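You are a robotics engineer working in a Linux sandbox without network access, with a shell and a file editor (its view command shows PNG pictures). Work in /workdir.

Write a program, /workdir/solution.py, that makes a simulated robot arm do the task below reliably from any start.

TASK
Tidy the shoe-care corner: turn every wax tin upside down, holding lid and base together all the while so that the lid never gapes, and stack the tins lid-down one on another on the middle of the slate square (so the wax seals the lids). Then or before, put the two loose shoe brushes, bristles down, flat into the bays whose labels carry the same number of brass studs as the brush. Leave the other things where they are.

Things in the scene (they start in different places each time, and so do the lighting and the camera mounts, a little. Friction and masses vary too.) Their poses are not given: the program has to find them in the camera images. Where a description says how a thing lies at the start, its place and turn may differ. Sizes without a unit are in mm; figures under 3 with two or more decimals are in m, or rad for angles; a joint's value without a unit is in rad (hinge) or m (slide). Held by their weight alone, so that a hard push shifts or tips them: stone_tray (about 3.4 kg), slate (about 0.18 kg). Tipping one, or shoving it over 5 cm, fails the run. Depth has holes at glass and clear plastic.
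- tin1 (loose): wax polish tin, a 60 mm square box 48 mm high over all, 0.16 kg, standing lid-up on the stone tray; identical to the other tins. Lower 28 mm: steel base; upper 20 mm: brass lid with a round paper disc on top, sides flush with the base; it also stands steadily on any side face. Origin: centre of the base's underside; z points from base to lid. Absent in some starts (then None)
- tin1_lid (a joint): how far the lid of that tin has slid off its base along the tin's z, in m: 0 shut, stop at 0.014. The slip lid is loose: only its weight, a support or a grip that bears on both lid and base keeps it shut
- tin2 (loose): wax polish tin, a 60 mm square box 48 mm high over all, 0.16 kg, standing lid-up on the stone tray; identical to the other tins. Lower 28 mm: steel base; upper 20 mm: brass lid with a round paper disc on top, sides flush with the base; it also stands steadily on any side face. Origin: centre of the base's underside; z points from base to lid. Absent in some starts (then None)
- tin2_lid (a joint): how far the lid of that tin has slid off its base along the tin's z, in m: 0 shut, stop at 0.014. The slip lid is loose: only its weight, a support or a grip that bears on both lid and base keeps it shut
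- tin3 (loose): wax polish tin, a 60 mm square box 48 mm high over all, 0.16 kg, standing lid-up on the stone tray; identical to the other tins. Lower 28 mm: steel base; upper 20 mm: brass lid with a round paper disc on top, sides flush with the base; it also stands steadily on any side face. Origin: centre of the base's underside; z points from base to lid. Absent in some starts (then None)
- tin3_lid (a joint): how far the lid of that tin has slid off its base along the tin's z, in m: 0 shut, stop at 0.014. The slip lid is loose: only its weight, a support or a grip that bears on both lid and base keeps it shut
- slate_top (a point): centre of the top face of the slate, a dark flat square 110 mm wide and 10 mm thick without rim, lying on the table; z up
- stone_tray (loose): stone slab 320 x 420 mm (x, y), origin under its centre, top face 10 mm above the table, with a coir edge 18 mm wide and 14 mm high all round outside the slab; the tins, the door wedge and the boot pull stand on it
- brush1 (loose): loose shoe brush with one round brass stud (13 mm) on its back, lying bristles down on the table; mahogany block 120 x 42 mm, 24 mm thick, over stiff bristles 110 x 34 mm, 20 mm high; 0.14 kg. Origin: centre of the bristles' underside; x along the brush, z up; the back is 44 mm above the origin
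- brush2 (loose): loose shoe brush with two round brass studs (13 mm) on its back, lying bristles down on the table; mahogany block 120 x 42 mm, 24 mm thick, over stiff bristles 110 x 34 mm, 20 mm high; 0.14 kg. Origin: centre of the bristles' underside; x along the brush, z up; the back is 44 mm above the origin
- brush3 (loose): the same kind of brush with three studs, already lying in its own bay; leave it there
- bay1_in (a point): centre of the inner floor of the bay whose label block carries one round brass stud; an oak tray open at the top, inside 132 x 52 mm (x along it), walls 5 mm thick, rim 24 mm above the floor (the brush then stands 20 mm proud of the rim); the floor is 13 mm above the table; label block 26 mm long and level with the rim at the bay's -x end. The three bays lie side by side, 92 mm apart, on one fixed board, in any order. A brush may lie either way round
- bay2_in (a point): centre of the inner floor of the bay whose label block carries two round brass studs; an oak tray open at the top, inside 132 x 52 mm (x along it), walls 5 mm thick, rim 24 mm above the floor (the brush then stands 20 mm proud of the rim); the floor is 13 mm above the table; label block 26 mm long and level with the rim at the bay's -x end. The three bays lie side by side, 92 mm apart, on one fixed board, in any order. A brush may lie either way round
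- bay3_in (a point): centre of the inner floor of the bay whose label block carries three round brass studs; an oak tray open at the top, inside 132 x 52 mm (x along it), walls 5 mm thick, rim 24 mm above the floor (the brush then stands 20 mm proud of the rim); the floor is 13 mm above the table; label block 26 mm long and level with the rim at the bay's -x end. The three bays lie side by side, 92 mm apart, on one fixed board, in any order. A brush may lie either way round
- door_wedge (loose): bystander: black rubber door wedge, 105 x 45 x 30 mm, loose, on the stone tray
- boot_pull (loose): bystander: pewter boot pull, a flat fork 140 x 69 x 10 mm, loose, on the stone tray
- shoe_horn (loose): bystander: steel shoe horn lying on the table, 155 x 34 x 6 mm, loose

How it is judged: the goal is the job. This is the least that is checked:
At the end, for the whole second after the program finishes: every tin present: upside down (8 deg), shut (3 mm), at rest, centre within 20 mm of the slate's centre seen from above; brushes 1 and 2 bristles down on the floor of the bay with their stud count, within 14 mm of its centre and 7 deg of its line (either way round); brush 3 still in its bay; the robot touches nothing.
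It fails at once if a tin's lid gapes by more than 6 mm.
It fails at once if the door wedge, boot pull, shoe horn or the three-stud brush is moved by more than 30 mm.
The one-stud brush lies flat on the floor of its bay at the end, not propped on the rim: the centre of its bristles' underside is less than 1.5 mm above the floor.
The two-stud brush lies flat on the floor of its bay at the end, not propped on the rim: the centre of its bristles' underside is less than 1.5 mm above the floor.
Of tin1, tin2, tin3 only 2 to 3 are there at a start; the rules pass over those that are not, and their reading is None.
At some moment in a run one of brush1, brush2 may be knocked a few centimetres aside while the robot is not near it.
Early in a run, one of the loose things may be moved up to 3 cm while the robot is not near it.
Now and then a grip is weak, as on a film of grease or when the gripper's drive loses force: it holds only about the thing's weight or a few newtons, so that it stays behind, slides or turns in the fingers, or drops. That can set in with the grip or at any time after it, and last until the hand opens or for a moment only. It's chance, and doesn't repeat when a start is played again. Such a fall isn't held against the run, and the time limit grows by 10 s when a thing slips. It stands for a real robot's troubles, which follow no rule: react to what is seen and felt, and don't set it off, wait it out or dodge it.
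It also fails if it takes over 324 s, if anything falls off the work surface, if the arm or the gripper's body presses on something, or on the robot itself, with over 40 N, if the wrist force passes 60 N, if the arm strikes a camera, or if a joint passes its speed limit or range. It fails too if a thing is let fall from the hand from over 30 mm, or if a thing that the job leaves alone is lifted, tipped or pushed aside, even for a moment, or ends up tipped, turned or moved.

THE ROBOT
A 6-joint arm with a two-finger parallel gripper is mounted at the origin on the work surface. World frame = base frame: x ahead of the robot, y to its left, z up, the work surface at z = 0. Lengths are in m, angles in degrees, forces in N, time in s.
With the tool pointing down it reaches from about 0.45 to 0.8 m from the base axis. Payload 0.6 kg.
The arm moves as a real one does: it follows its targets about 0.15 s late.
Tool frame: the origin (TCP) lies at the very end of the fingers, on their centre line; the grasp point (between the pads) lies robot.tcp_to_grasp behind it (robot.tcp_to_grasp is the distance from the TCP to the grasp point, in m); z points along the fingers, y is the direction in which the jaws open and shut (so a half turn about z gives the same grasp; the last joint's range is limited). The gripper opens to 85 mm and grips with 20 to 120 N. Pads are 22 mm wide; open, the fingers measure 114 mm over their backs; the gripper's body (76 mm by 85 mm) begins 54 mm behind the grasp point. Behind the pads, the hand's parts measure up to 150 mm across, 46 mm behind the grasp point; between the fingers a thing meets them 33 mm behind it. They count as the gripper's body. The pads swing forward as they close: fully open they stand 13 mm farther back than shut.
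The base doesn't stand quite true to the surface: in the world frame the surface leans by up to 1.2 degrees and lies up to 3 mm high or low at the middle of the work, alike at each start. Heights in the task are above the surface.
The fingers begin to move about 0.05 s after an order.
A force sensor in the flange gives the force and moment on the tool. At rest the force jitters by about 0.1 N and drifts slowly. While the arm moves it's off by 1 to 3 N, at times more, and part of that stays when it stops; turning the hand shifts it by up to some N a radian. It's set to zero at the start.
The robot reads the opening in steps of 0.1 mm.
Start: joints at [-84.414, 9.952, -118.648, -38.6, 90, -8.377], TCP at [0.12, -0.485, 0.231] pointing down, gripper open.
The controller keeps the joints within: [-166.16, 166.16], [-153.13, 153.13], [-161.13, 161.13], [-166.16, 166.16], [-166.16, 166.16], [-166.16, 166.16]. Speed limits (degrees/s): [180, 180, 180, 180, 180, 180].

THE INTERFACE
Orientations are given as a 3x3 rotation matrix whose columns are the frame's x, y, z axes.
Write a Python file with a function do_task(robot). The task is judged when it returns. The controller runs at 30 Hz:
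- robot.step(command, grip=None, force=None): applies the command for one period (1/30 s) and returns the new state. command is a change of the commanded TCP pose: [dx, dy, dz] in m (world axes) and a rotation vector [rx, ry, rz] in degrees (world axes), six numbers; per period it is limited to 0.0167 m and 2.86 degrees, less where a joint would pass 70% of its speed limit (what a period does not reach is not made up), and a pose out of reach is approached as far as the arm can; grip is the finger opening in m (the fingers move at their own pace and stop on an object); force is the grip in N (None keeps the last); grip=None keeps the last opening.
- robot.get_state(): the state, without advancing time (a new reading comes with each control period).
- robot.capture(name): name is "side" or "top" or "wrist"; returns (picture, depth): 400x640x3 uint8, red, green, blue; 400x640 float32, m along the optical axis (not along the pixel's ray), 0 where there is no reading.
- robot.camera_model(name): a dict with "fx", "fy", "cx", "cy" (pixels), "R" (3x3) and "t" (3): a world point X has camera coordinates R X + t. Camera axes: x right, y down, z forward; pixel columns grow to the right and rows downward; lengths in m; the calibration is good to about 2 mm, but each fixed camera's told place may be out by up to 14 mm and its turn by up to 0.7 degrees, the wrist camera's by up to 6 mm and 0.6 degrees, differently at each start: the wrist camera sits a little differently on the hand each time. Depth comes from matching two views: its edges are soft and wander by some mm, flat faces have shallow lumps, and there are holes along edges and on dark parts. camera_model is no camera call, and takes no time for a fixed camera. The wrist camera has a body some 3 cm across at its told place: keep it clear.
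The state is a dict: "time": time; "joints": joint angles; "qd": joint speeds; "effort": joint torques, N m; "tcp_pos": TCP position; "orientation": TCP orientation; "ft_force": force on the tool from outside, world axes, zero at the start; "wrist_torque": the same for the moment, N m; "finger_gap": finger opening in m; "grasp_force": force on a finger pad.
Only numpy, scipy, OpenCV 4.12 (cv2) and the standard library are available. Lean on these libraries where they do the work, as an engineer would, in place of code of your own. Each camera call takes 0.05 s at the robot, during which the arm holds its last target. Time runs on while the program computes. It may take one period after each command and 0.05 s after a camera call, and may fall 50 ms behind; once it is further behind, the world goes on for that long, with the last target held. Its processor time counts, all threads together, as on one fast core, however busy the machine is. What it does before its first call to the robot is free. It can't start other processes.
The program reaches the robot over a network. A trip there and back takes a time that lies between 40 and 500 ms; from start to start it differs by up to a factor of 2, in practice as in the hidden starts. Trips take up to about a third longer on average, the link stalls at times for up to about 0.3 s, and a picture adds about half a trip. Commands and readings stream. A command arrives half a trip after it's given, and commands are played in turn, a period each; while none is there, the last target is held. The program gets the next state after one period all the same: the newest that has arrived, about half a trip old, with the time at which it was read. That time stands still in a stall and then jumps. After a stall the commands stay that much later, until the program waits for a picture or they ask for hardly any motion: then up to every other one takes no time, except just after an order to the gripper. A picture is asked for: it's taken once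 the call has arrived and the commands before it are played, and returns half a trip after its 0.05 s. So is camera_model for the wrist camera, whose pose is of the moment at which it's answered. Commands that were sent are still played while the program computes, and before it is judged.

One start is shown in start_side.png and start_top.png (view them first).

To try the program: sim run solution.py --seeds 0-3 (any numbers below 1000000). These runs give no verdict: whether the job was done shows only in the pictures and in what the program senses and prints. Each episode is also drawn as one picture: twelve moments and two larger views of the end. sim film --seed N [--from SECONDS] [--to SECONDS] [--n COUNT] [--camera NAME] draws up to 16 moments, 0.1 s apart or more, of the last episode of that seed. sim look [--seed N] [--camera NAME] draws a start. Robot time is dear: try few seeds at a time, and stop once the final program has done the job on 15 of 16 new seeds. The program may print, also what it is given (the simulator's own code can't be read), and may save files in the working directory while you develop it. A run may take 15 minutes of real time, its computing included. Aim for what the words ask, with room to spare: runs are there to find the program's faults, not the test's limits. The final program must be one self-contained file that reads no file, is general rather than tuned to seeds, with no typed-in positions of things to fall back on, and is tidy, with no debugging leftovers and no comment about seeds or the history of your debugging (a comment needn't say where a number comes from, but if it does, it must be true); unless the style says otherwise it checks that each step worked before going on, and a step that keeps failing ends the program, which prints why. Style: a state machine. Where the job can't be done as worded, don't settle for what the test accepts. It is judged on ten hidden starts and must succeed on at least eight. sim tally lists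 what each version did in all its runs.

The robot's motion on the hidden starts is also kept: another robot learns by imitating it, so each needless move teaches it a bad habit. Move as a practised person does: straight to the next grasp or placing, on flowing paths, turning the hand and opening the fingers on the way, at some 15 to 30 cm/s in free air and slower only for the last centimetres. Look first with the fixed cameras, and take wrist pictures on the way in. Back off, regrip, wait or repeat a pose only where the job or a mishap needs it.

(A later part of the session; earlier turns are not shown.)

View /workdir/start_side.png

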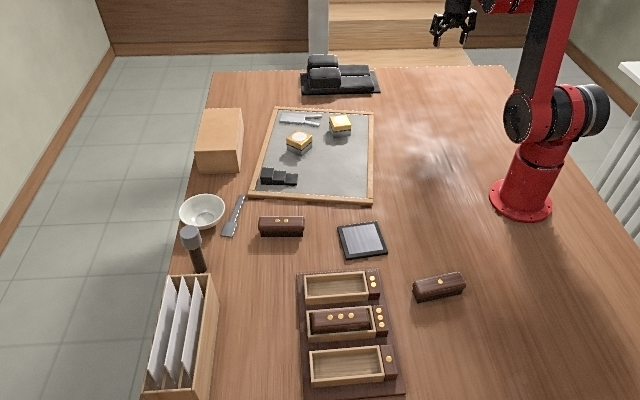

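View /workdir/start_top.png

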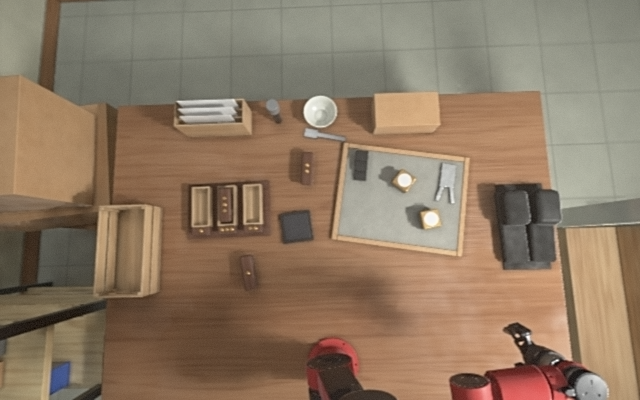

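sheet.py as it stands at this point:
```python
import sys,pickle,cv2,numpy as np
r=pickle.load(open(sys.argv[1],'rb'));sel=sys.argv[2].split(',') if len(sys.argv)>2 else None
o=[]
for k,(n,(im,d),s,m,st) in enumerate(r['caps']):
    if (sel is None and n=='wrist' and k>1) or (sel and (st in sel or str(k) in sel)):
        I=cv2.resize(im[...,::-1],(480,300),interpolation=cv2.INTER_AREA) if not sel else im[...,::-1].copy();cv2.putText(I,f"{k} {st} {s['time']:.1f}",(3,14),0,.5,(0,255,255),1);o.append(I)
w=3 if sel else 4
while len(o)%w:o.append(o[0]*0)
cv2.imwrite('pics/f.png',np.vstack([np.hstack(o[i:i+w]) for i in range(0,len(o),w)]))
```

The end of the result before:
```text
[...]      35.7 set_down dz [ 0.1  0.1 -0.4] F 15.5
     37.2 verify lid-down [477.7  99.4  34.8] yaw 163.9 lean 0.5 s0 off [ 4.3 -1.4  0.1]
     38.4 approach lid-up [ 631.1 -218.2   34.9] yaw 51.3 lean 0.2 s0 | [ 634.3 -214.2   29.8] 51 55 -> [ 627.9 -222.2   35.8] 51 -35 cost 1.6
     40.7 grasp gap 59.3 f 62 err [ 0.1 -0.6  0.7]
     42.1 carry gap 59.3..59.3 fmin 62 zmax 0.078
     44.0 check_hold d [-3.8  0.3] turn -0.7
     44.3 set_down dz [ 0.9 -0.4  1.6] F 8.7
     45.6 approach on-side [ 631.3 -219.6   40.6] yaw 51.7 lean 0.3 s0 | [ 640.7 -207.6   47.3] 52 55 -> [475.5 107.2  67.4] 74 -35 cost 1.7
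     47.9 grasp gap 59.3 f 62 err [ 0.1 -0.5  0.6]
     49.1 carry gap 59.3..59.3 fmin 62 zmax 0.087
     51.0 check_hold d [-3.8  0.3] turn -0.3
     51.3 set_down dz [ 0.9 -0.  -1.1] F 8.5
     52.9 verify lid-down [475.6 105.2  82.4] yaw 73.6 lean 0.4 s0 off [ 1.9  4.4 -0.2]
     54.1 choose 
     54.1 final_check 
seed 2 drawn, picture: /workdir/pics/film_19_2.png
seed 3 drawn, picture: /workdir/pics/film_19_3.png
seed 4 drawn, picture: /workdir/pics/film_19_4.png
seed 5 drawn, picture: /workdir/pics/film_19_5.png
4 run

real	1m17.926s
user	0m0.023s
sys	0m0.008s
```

```bash
cd /workdir; cat > rv.py <<'E'
from lib import *
import pickle
np.set_printoptions(precision=4,suppress=True,linewidth=200)
def load(f): return pickle.load(open(f,'rb'))
def view(r,k):
    n,c,s,m,st=r['caps'][k]
    class R:
        def get_state(_):return dict(s,qd=np.zeros(6))
        def capture(_,n):return c
        def camera_model(_,n):return m
        def step(_,*a,**k):return s
    a=Arm(R());a.lens,a.camera_R,a.camera=r['cam']
    return a.wrist_view() if n=='wrist' else a.fixed_view(n)
def draw(v,t,I,z=1,o=(0,0)):
    a=heading(t.yaw);b=heading(t.yaw+QUARTER)
    for h in(1,):
        c=np.array([t.centre+t.size[0]/2*i*a+t.size[1]/2*j*b+UP*h*t.size[2]/2 for i,j in((1,1),(1,-1),(-1,-1),(-1,1))])
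        cv2.polylines(I,[np.rint(((v.pixels(c)-o)+.5)*z-.5).astype('i4')],True,(0,255,0))
E
cat > t4.py <<'E'
from rv import *
import lib
fr=lib.fit_rectangle
def f2(x):
    o=fr(x);print('   size',o[2]*1000);return o
lib.fit_rectangle=f2
o=[]
for f in('data/r15213071.pk','data/r15207248.pk'):
    r=load(f)
    for k,c in enumerate(r['caps']):
        if c[4] in('approach','verify') and k>9:
            v=view(r,k);print(k,c[4]);ts=[t for t in find_things(v,r['table'],v.normals()) if t.is_tin];t=min(ts,key=lambda t:t.distance(c[2]['tcp_pos']))
            u=np.clip(v.pixels(t.centre).astype(int)-[100,110],0,[440,200]);I=cv2.resize(v.picture[u[1]:u[1]+200,u[0]:u[0]+200,::-1],None,fx=2.4,fy=2.4);draw(v,t,I,2.4,u);o.append(I)
cv2.imwrite('pics/f.png',np.vstack([np.hstack(o[i:i+4]) for i in range(0,12,4)]))
r=load('data/r15221855.pk');v=view(r,0);tb=table_plane(v);print([(t.kind,t.centre,above(t.centre,tb)) for t in find_things(v,tb,v.normals())],find_slate(v,tb))
E
python3 t4.py
```

View /workdir/pics/f.png

```text
10 approach
   size [56.3299 55.408 ]
12 approach
   size [42.3983 32.8173]
   size [55.7518 44.8337]
15 verify
   size [56.6101 54.9348]
16 approach
   size [55.9616 55.4318]
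18 approach
   size [55.5155 45.3224]
20 verify
   size [57.0167 55.0736]
   size [109.0704  32.5357]
10 approach
   size [55.6488 54.5835]
12 approach
   size [55.5622 44.9799]
14 verify
   size [57.516  55.3671]
15 approach
   size [55.7238 55.0115]
17 approach
   size [43.1762 32.3162]
   size [54.8774 44.9341]
19 verify
   size [56.7754 54.1853]
   size [60.0193 22.2241]
   size [37.0113 29.8504]
   size [48.9367 46.4029]
   size [106.8239  29.3855]
   size [96.2272 62.3741]
   size [96.4198 60.9426]
   size [48.1969 47.9108]
   size [54.0684 46.0629]
   size [46.748  22.0686]
   size [115.403   68.5255]
   size [115.9075  72.6164]
   size [105.2071  30.7433]
   size [113.1582  73.0908]
   size [86.1708 82.7445]
   size [409.5836 310.0207]
   size [95.9276 91.9449]
[('lid-up', array([ 0.6152, -0.25  ,  0.0415]), np.float64(0.03361534086640251)), ('brush', array([0.5147, 0.2905, 0.0365]), np.float64(0.03337199186027477)), ('lid-up', array([ 0.4968, -0.1476,  0.0396]), np.float64(0.03360723417343291)), ('lid-up', array([ 0.4654, -0.3495,  0.0415]), np.float64(0.034369342557063406)), ('brush', array([0.3469, 0.3166, 0.0209]), np.float64(0.01962142441289218))] (array([0.5355, 0.1428, 0.0129]), np.float64(1.4124550140756553))
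```

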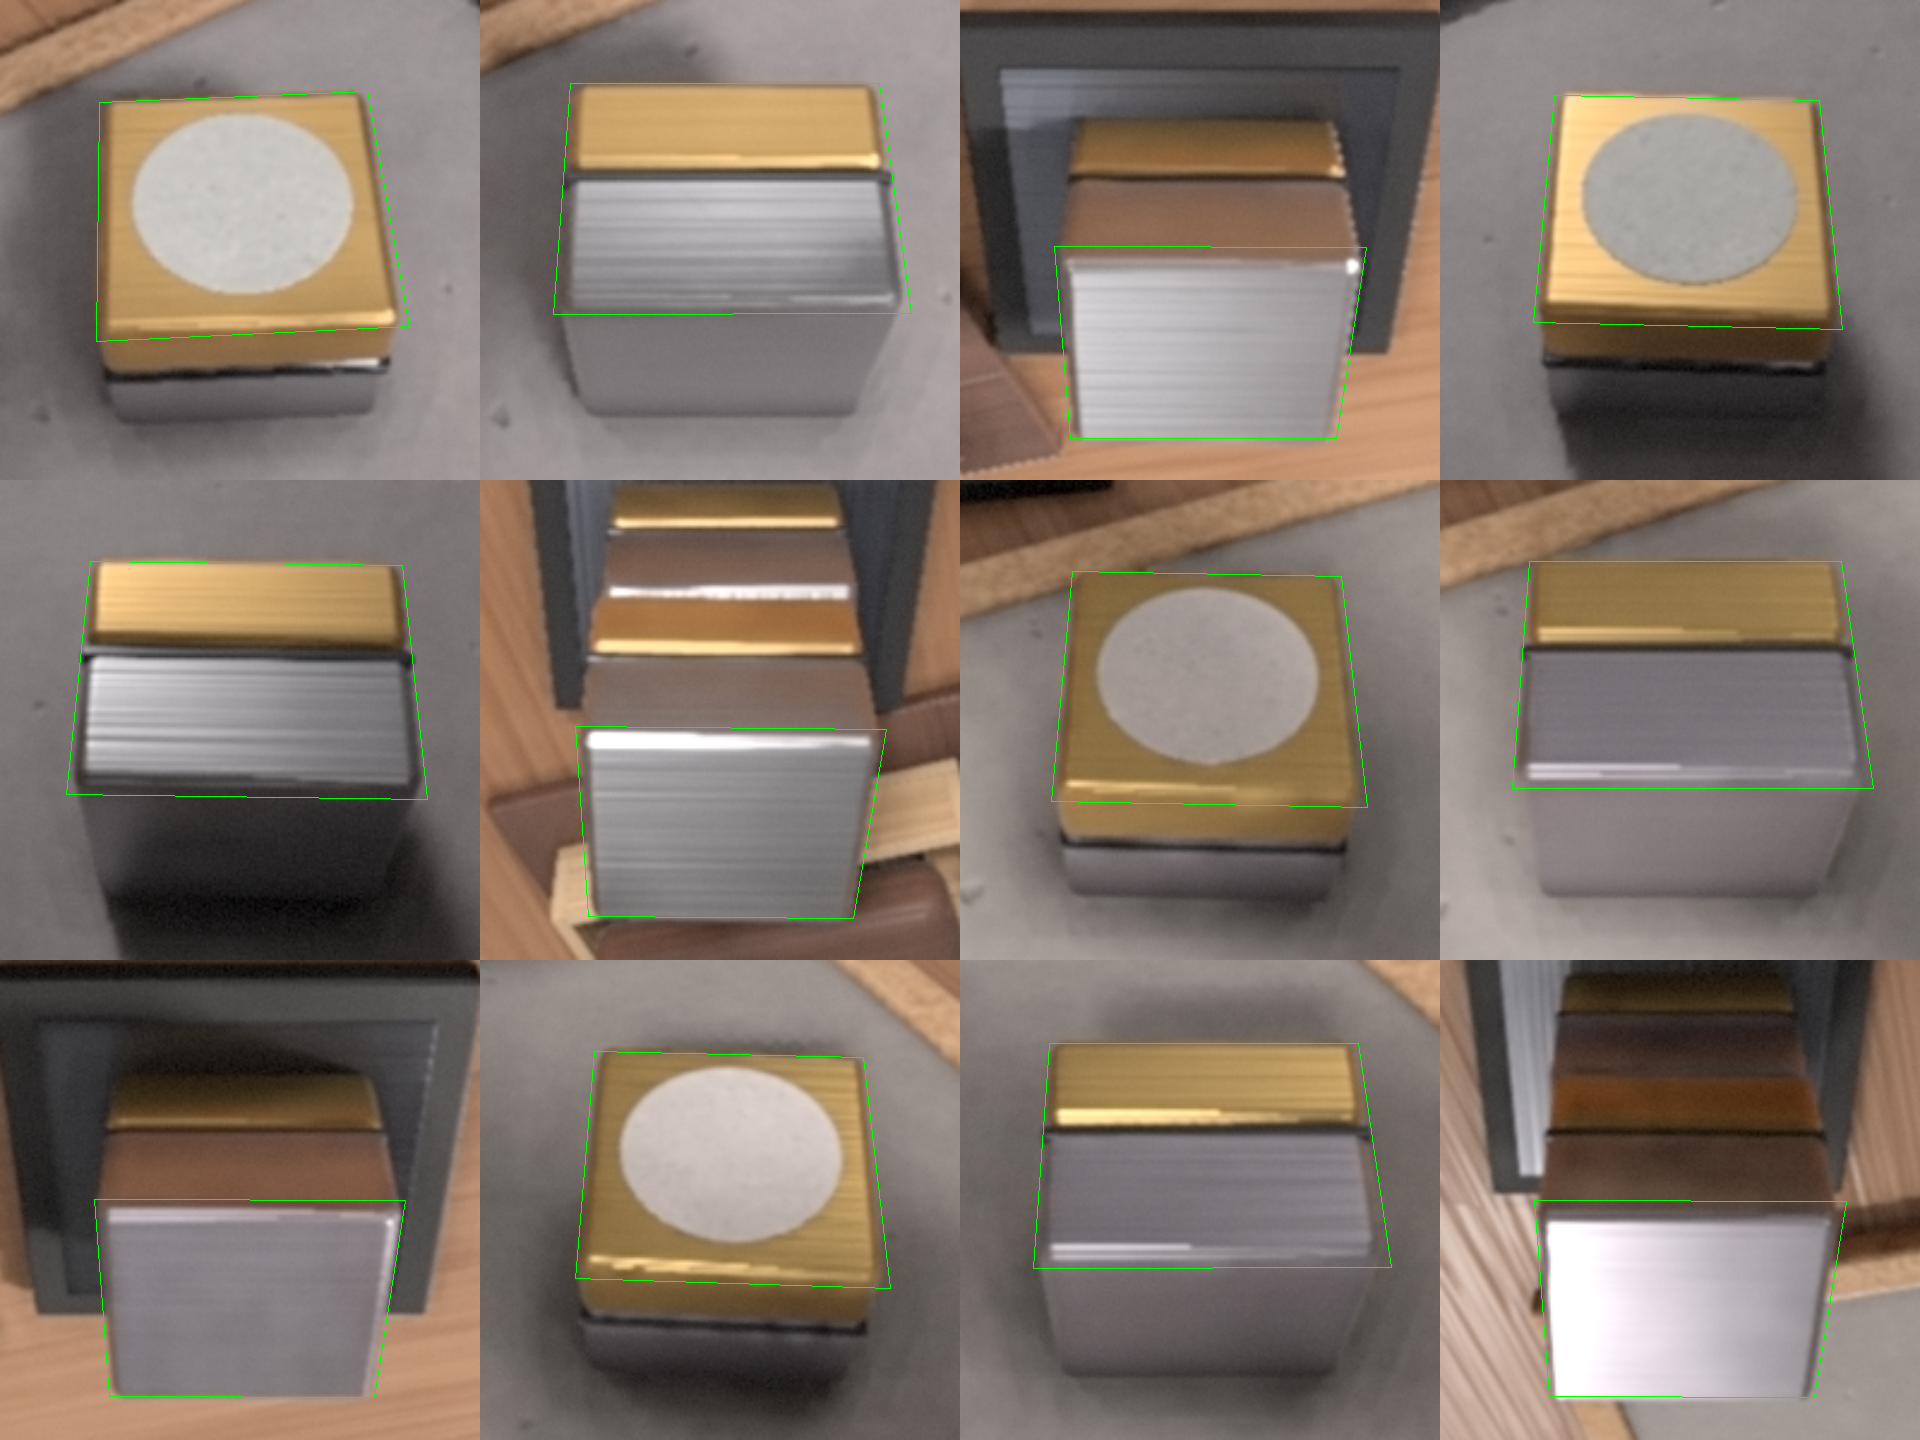

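```bash
cd /workdir; cat > t5.py <<'E'
from rv import *
import sys
for f in sys.argv[1:]:
    r=load(f);L=r['log']
    for i,(st,p,s) in enumerate(L):
        if st in('carry','check_hold','put_aside') and s['grasp_force']<34 and L[i-1][2]['grasp_force']>=34:
            print(f)
            for st,p,s in L[i-4:i+16]: print('  ',st,'%.2f z %.1f tilt %.0f gap %.1f f %.1f'%(s['time'],s['tcp_pos'][2]*1e3,p[4]/DEG,s['finger_gap']*1e3,s['grasp_force']),np.round(s['ft_force'],1))
E
python3 t5.py data/r15230456.pk data/r15207248.pk data/r15073399.pk; python3 sheet.py data/r15230456.pk check_hold,search,23,24
```

View /workdir/pics/f.png

```text
data/r15230456.pk
   carry 8.07 z 29.3 tilt 0 gap 41.1 f 39.3 [ 7.5 -0.7  2.7]
   carry 8.10 z 29.4 tilt 0 gap 41.1 f 38.8 [ 8.  -0.5 -0.4]
   carry 8.14 z 29.4 tilt 0 gap 41.1 f 38.9 [ 8.  -0.4  0.6]
   carry 8.18 z 29.4 tilt 0 gap 41.1 f 38.9 [ 7.5 -0.3  0.8]
   carry 8.21 z 29.3 tilt 0 gap 41.7 f 16.3 [ 8.7 -0.2 -0.4]
   carry 8.23 z 29.2 tilt 0 gap 41.8 f 9.6 [ 8.8 -0.1  0.3]
   carry 8.27 z 29.3 tilt 0 gap 41.8 f 7.9 [ 8.   0.  -0.8]
   carry 8.30 z 29.8 tilt 0 gap 41.8 f 7.1 [ 7.8  0.2 -0.9]
   carry 8.34 z 31.3 tilt 0 gap 41.8 f 6.6 [ 7.2 -0.1 -1.6]
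   carry 8.37 z 32.8 tilt 0 gap 41.8 f 6.3 [ 7.2  0.  -1.8]
   carry 8.41 z 36.0 tilt 0 gap 41.8 f 5.4 [ 6.2 -0.2 -1.5]
   carry 8.44 z 39.0 tilt 0 gap 41.8 f 4.5 [ 6.4  0.2 -1.2]
   carry 8.47 z 42.2 tilt 0 gap 41.8 f 3.0 [ 7.   0.2 -0.5]
   carry 8.51 z 45.5 tilt 0 gap 39.9 f 0.0 [ 6.6 -1.2 -1.2]
   carry 8.54 z 48.8 tilt 0 gap 34.6 f 0.0 [ 6.8 -0.7 -0.7]
   carry 8.57 z 51.2 tilt 0 gap 30.7 f 0.0 [ 6.8 -0.5 -1.2]
   carry 8.61 z 55.3 tilt 0 gap 24.1 f 0.0 [ 7.9 -1.7 -1.2]
   carry 8.64 z 58.7 tilt 0 gap 18.6 f 0.0 [ 8.7 -1.9 -1.3]
   carry 8.68 z 62.3 tilt 0 gap 13.4 f 0.0 [ 8.8 -1.6 -0.9]
   carry 8.71 z 66.2 tilt 0 gap 7.9 f 0.0 [ 8.3 -0.7 -0.8]
data/r15230456.pk
   carry 63.73 z 30.1 tilt 55 gap 59.3 f 62.2 [1.7 6.5 0.7]
   carry 63.76 z 30.1 tilt 55 gap 59.3 f 62.2 [1.6 6.3 0.8]
   carry 63.79 z 30.0 tilt 55 gap 59.3 f 62.2 [1.8 6.8 0.8]
   carry 63.83 z 30.0 tilt 55 gap 59.5 f 52.8 [1.5 6.2 0.5]
   carry 63.86 z 30.0 tilt 55 gap 59.6 f 31.3 [ 1.8  6.2 -0.1]
   carry 63.88 z 30.1 tilt 55 gap 59.7 f 28.4 [ 1.5  6.4 -0.3]
   carry 63.92 z 30.8 tilt 55 gap 59.7 f 26.8 [ 1.3  6.  -0.4]
   carry 63.96 z 31.8 tilt 55 gap 59.7 f 26.5 [ 1.8  5.5 -1. ]
   carry 63.98 z 32.8 tilt 54 gap 59.3 f 62.0 [ 1.3  5.7 -1.3]
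   carry 64.02 z 34.4 tilt 53 gap 59.3 f 62.0 [ 1.   5.6 -2.3]
   carry 64.05 z 36.5 tilt 52 gap 59.3 f 62.0 [ 0.4  6.2 -3. ]
   carry 64.08 z 39.3 tilt 51 gap 59.3 f 62.0 [ 0.2  6.8 -3.5]
   carry 64.12 z 42.4 tilt 49 gap 59.3 f 62.0 [ 0.4  7.5 -3. ]
   carry 64.16 z 46.8 tilt 47 gap 59.3 f 62.1 [ 0.9  6.3 -2.3]
   carry 64.19 z 50.6 tilt 45 gap 59.3 f 62.1 [ 1.3  6.3 -3.5]
   carry 64.22 z 53.6 tilt 42 gap 59.3 f 62.1 [ 0.5  6.2 -3.2]
   carry 64.26 z 58.9 tilt 40 gap 59.3 f 62.1 [-0.8  6.7 -3.2]
   carry 64.29 z 63.1 tilt 37 gap 59.3 f 62.1 [-0.   6.8 -1.8]
   carry 64.33 z 66.9 tilt 35 gap 59.3 f 62.1 [ 2.   6.7 -0.6]
   carry 64.35 z 69.4 tilt 33 gap 59.3 f 62.1 [ 2.   6.7 -1.5]
data/r15207248.pk
   carry 9.25 z 142.6 tilt 0 gap 41.1 f 37.8 [-2.4 -4.  -0.1]
   carry 9.28 z 140.2 tilt 0 gap 41.1 f 37.8 [-2.9 -4.1 -0. ]
   carry 9.32 z 136.5 tilt 0 gap 41.1 f 37.8 [-1.4 -3.3  0.8]
   carry 9.35 z 131.7 tilt 0 gap 41.1 f 37.8 [-0.4 -2.7  0.2]
   carry 9.38 z 125.9 tilt 0 gap 41.7 f 15.8 [-1.7 -2.8 -1. ]
   carry 9.42 z 119.3 tilt 0 gap 41.7 f 14.4 [-2.6 -2.5 -1.1]
   carry 9.45 z 112.3 tilt 0 gap 41.7 f 12.0 [-2.5 -3.2 -1.4]
   carry 9.48 z 105.1 tilt 0 gap 41.7 f 10.9 [-3.  -4.2 -1.4]
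   carry 9.52 z 98.1 tilt 0 gap 40.8 f 42.5 [-1.8 -4.6 -2.5]
   carry 9.55 z 91.8 tilt 0 gap 40.8 f 42.5 [-1.9 -3.9 -3.2]
   carry 9.58 z 86.5 tilt 0 gap 40.8 f 42.5 [-3.  -3.7 -2. ]
   check_hold 9.62 z 82.4 tilt 0 gap 40.8 f 42.5 [-1.7 -4.3 -1.7]
   check_hold 9.65 z 79.4 tilt 0 gap 40.8 f 42.5 [-1.5 -4.1 -1.9]
   check_hold 9.68 z 77.5 tilt 0 gap 40.8 f 42.5 [-2.3 -4.3 -1.8]
   set_down 9.88 z 77.9 tilt 0 gap 40.8 f 42.5 [-2.8 -3.6 -1.4]
   set_down 9.91 z 77.9 tilt -0 gap 40.8 f 42.5 [-2.6 -3.6 -1.7]
   set_down 9.94 z 77.8 tilt -0 gap 40.8 f 42.5 [-2.7 -3.9 -1.9]
   set_down 9.97 z 77.7 tilt -0 gap 40.8 f 42.5 [-2.7 -3.7 -1.9]
   set_down 10.01 z 77.7 tilt -0 gap 40.8 f 42.5 [-2.7 -4.  -1.9]
   set_down 10.04 z 77.6 tilt -0 gap 40.8 f 42.5 [-2.8 -3.9 -1.4]
data/r15073399.pk
   carry 30.68 z 30.4 tilt 55 gap 59.3 f 56.9 [-5.8  5.4  2.8]
   carry 30.72 z 30.4 tilt 55 gap 59.3 f 56.8 [-5.9  5.4  2. ]
   carry 30.75 z 30.6 tilt 55 gap 59.3 f 56.8 [-6.7  5.3  1.4]
   carry 30.78 z 31.2 tilt 55 gap 59.5 f 39.5 [-7.  5.  2.]
   carry 30.82 z 32.2 tilt 54 gap 59.6 f 32.7 [-6.3  4.2  1.6]
   carry 30.85 z 33.7 tilt 54 gap 59.2 f 62.2 [-7.2  4.8  0.4]
   carry 30.88 z 35.6 tilt 53 gap 59.2 f 62.2 [-7.   5.1  0.5]
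   carry 30.92 z 37.9 tilt 51 gap 59.2 f 62.2 [-5.3  4.2 -0.3]
   carry 30.95 z 40.7 tilt 50 gap 59.2 f 62.2 [-6.1  4.6 -0.3]
   carry 30.98 z 43.7 tilt 48 gap 59.2 f 62.2 [-6.   3.8 -0.3]
   carry 31.02 z 47.0 tilt 46 gap 59.2 f 62.3 [-6.7  3.8 -1.1]
   carry 31.05 z 50.7 tilt 44 gap 59.2 f 62.3 [-6.9  6.1 -0.2]
   carry 31.08 z 54.6 tilt 42 gap 59.2 f 62.3 [-5.4  5.2 -0.4]
   carry 31.12 z 58.7 tilt 40 gap 59.2 f 62.3 [-5.9  5.6 -0.5]
   carry 31.15 z 62.9 tilt 38 gap 59.2 f 62.3 [-6.8  6.1 -0.2]
   carry 31.18 z 66.9 tilt 36 gap 59.2 f 62.3 [-6.3  6.9  1.2]
   carry 31.22 z 70.6 tilt 34 gap 59.2 f 62.3 [-6.8  6.4  2.1]
   carry 31.25 z 73.6 tilt 32 gap 59.2 f 62.3 [-6.   7.3  2.4]
   carry 31.28 z 75.9 tilt 30 gap 59.2 f 62.3 [-5.7  7.   2.1]
   carry 31.32 z 77.6 tilt 28 gap 59.2 f 62.3 [-6.7  7.5  1.5]
```

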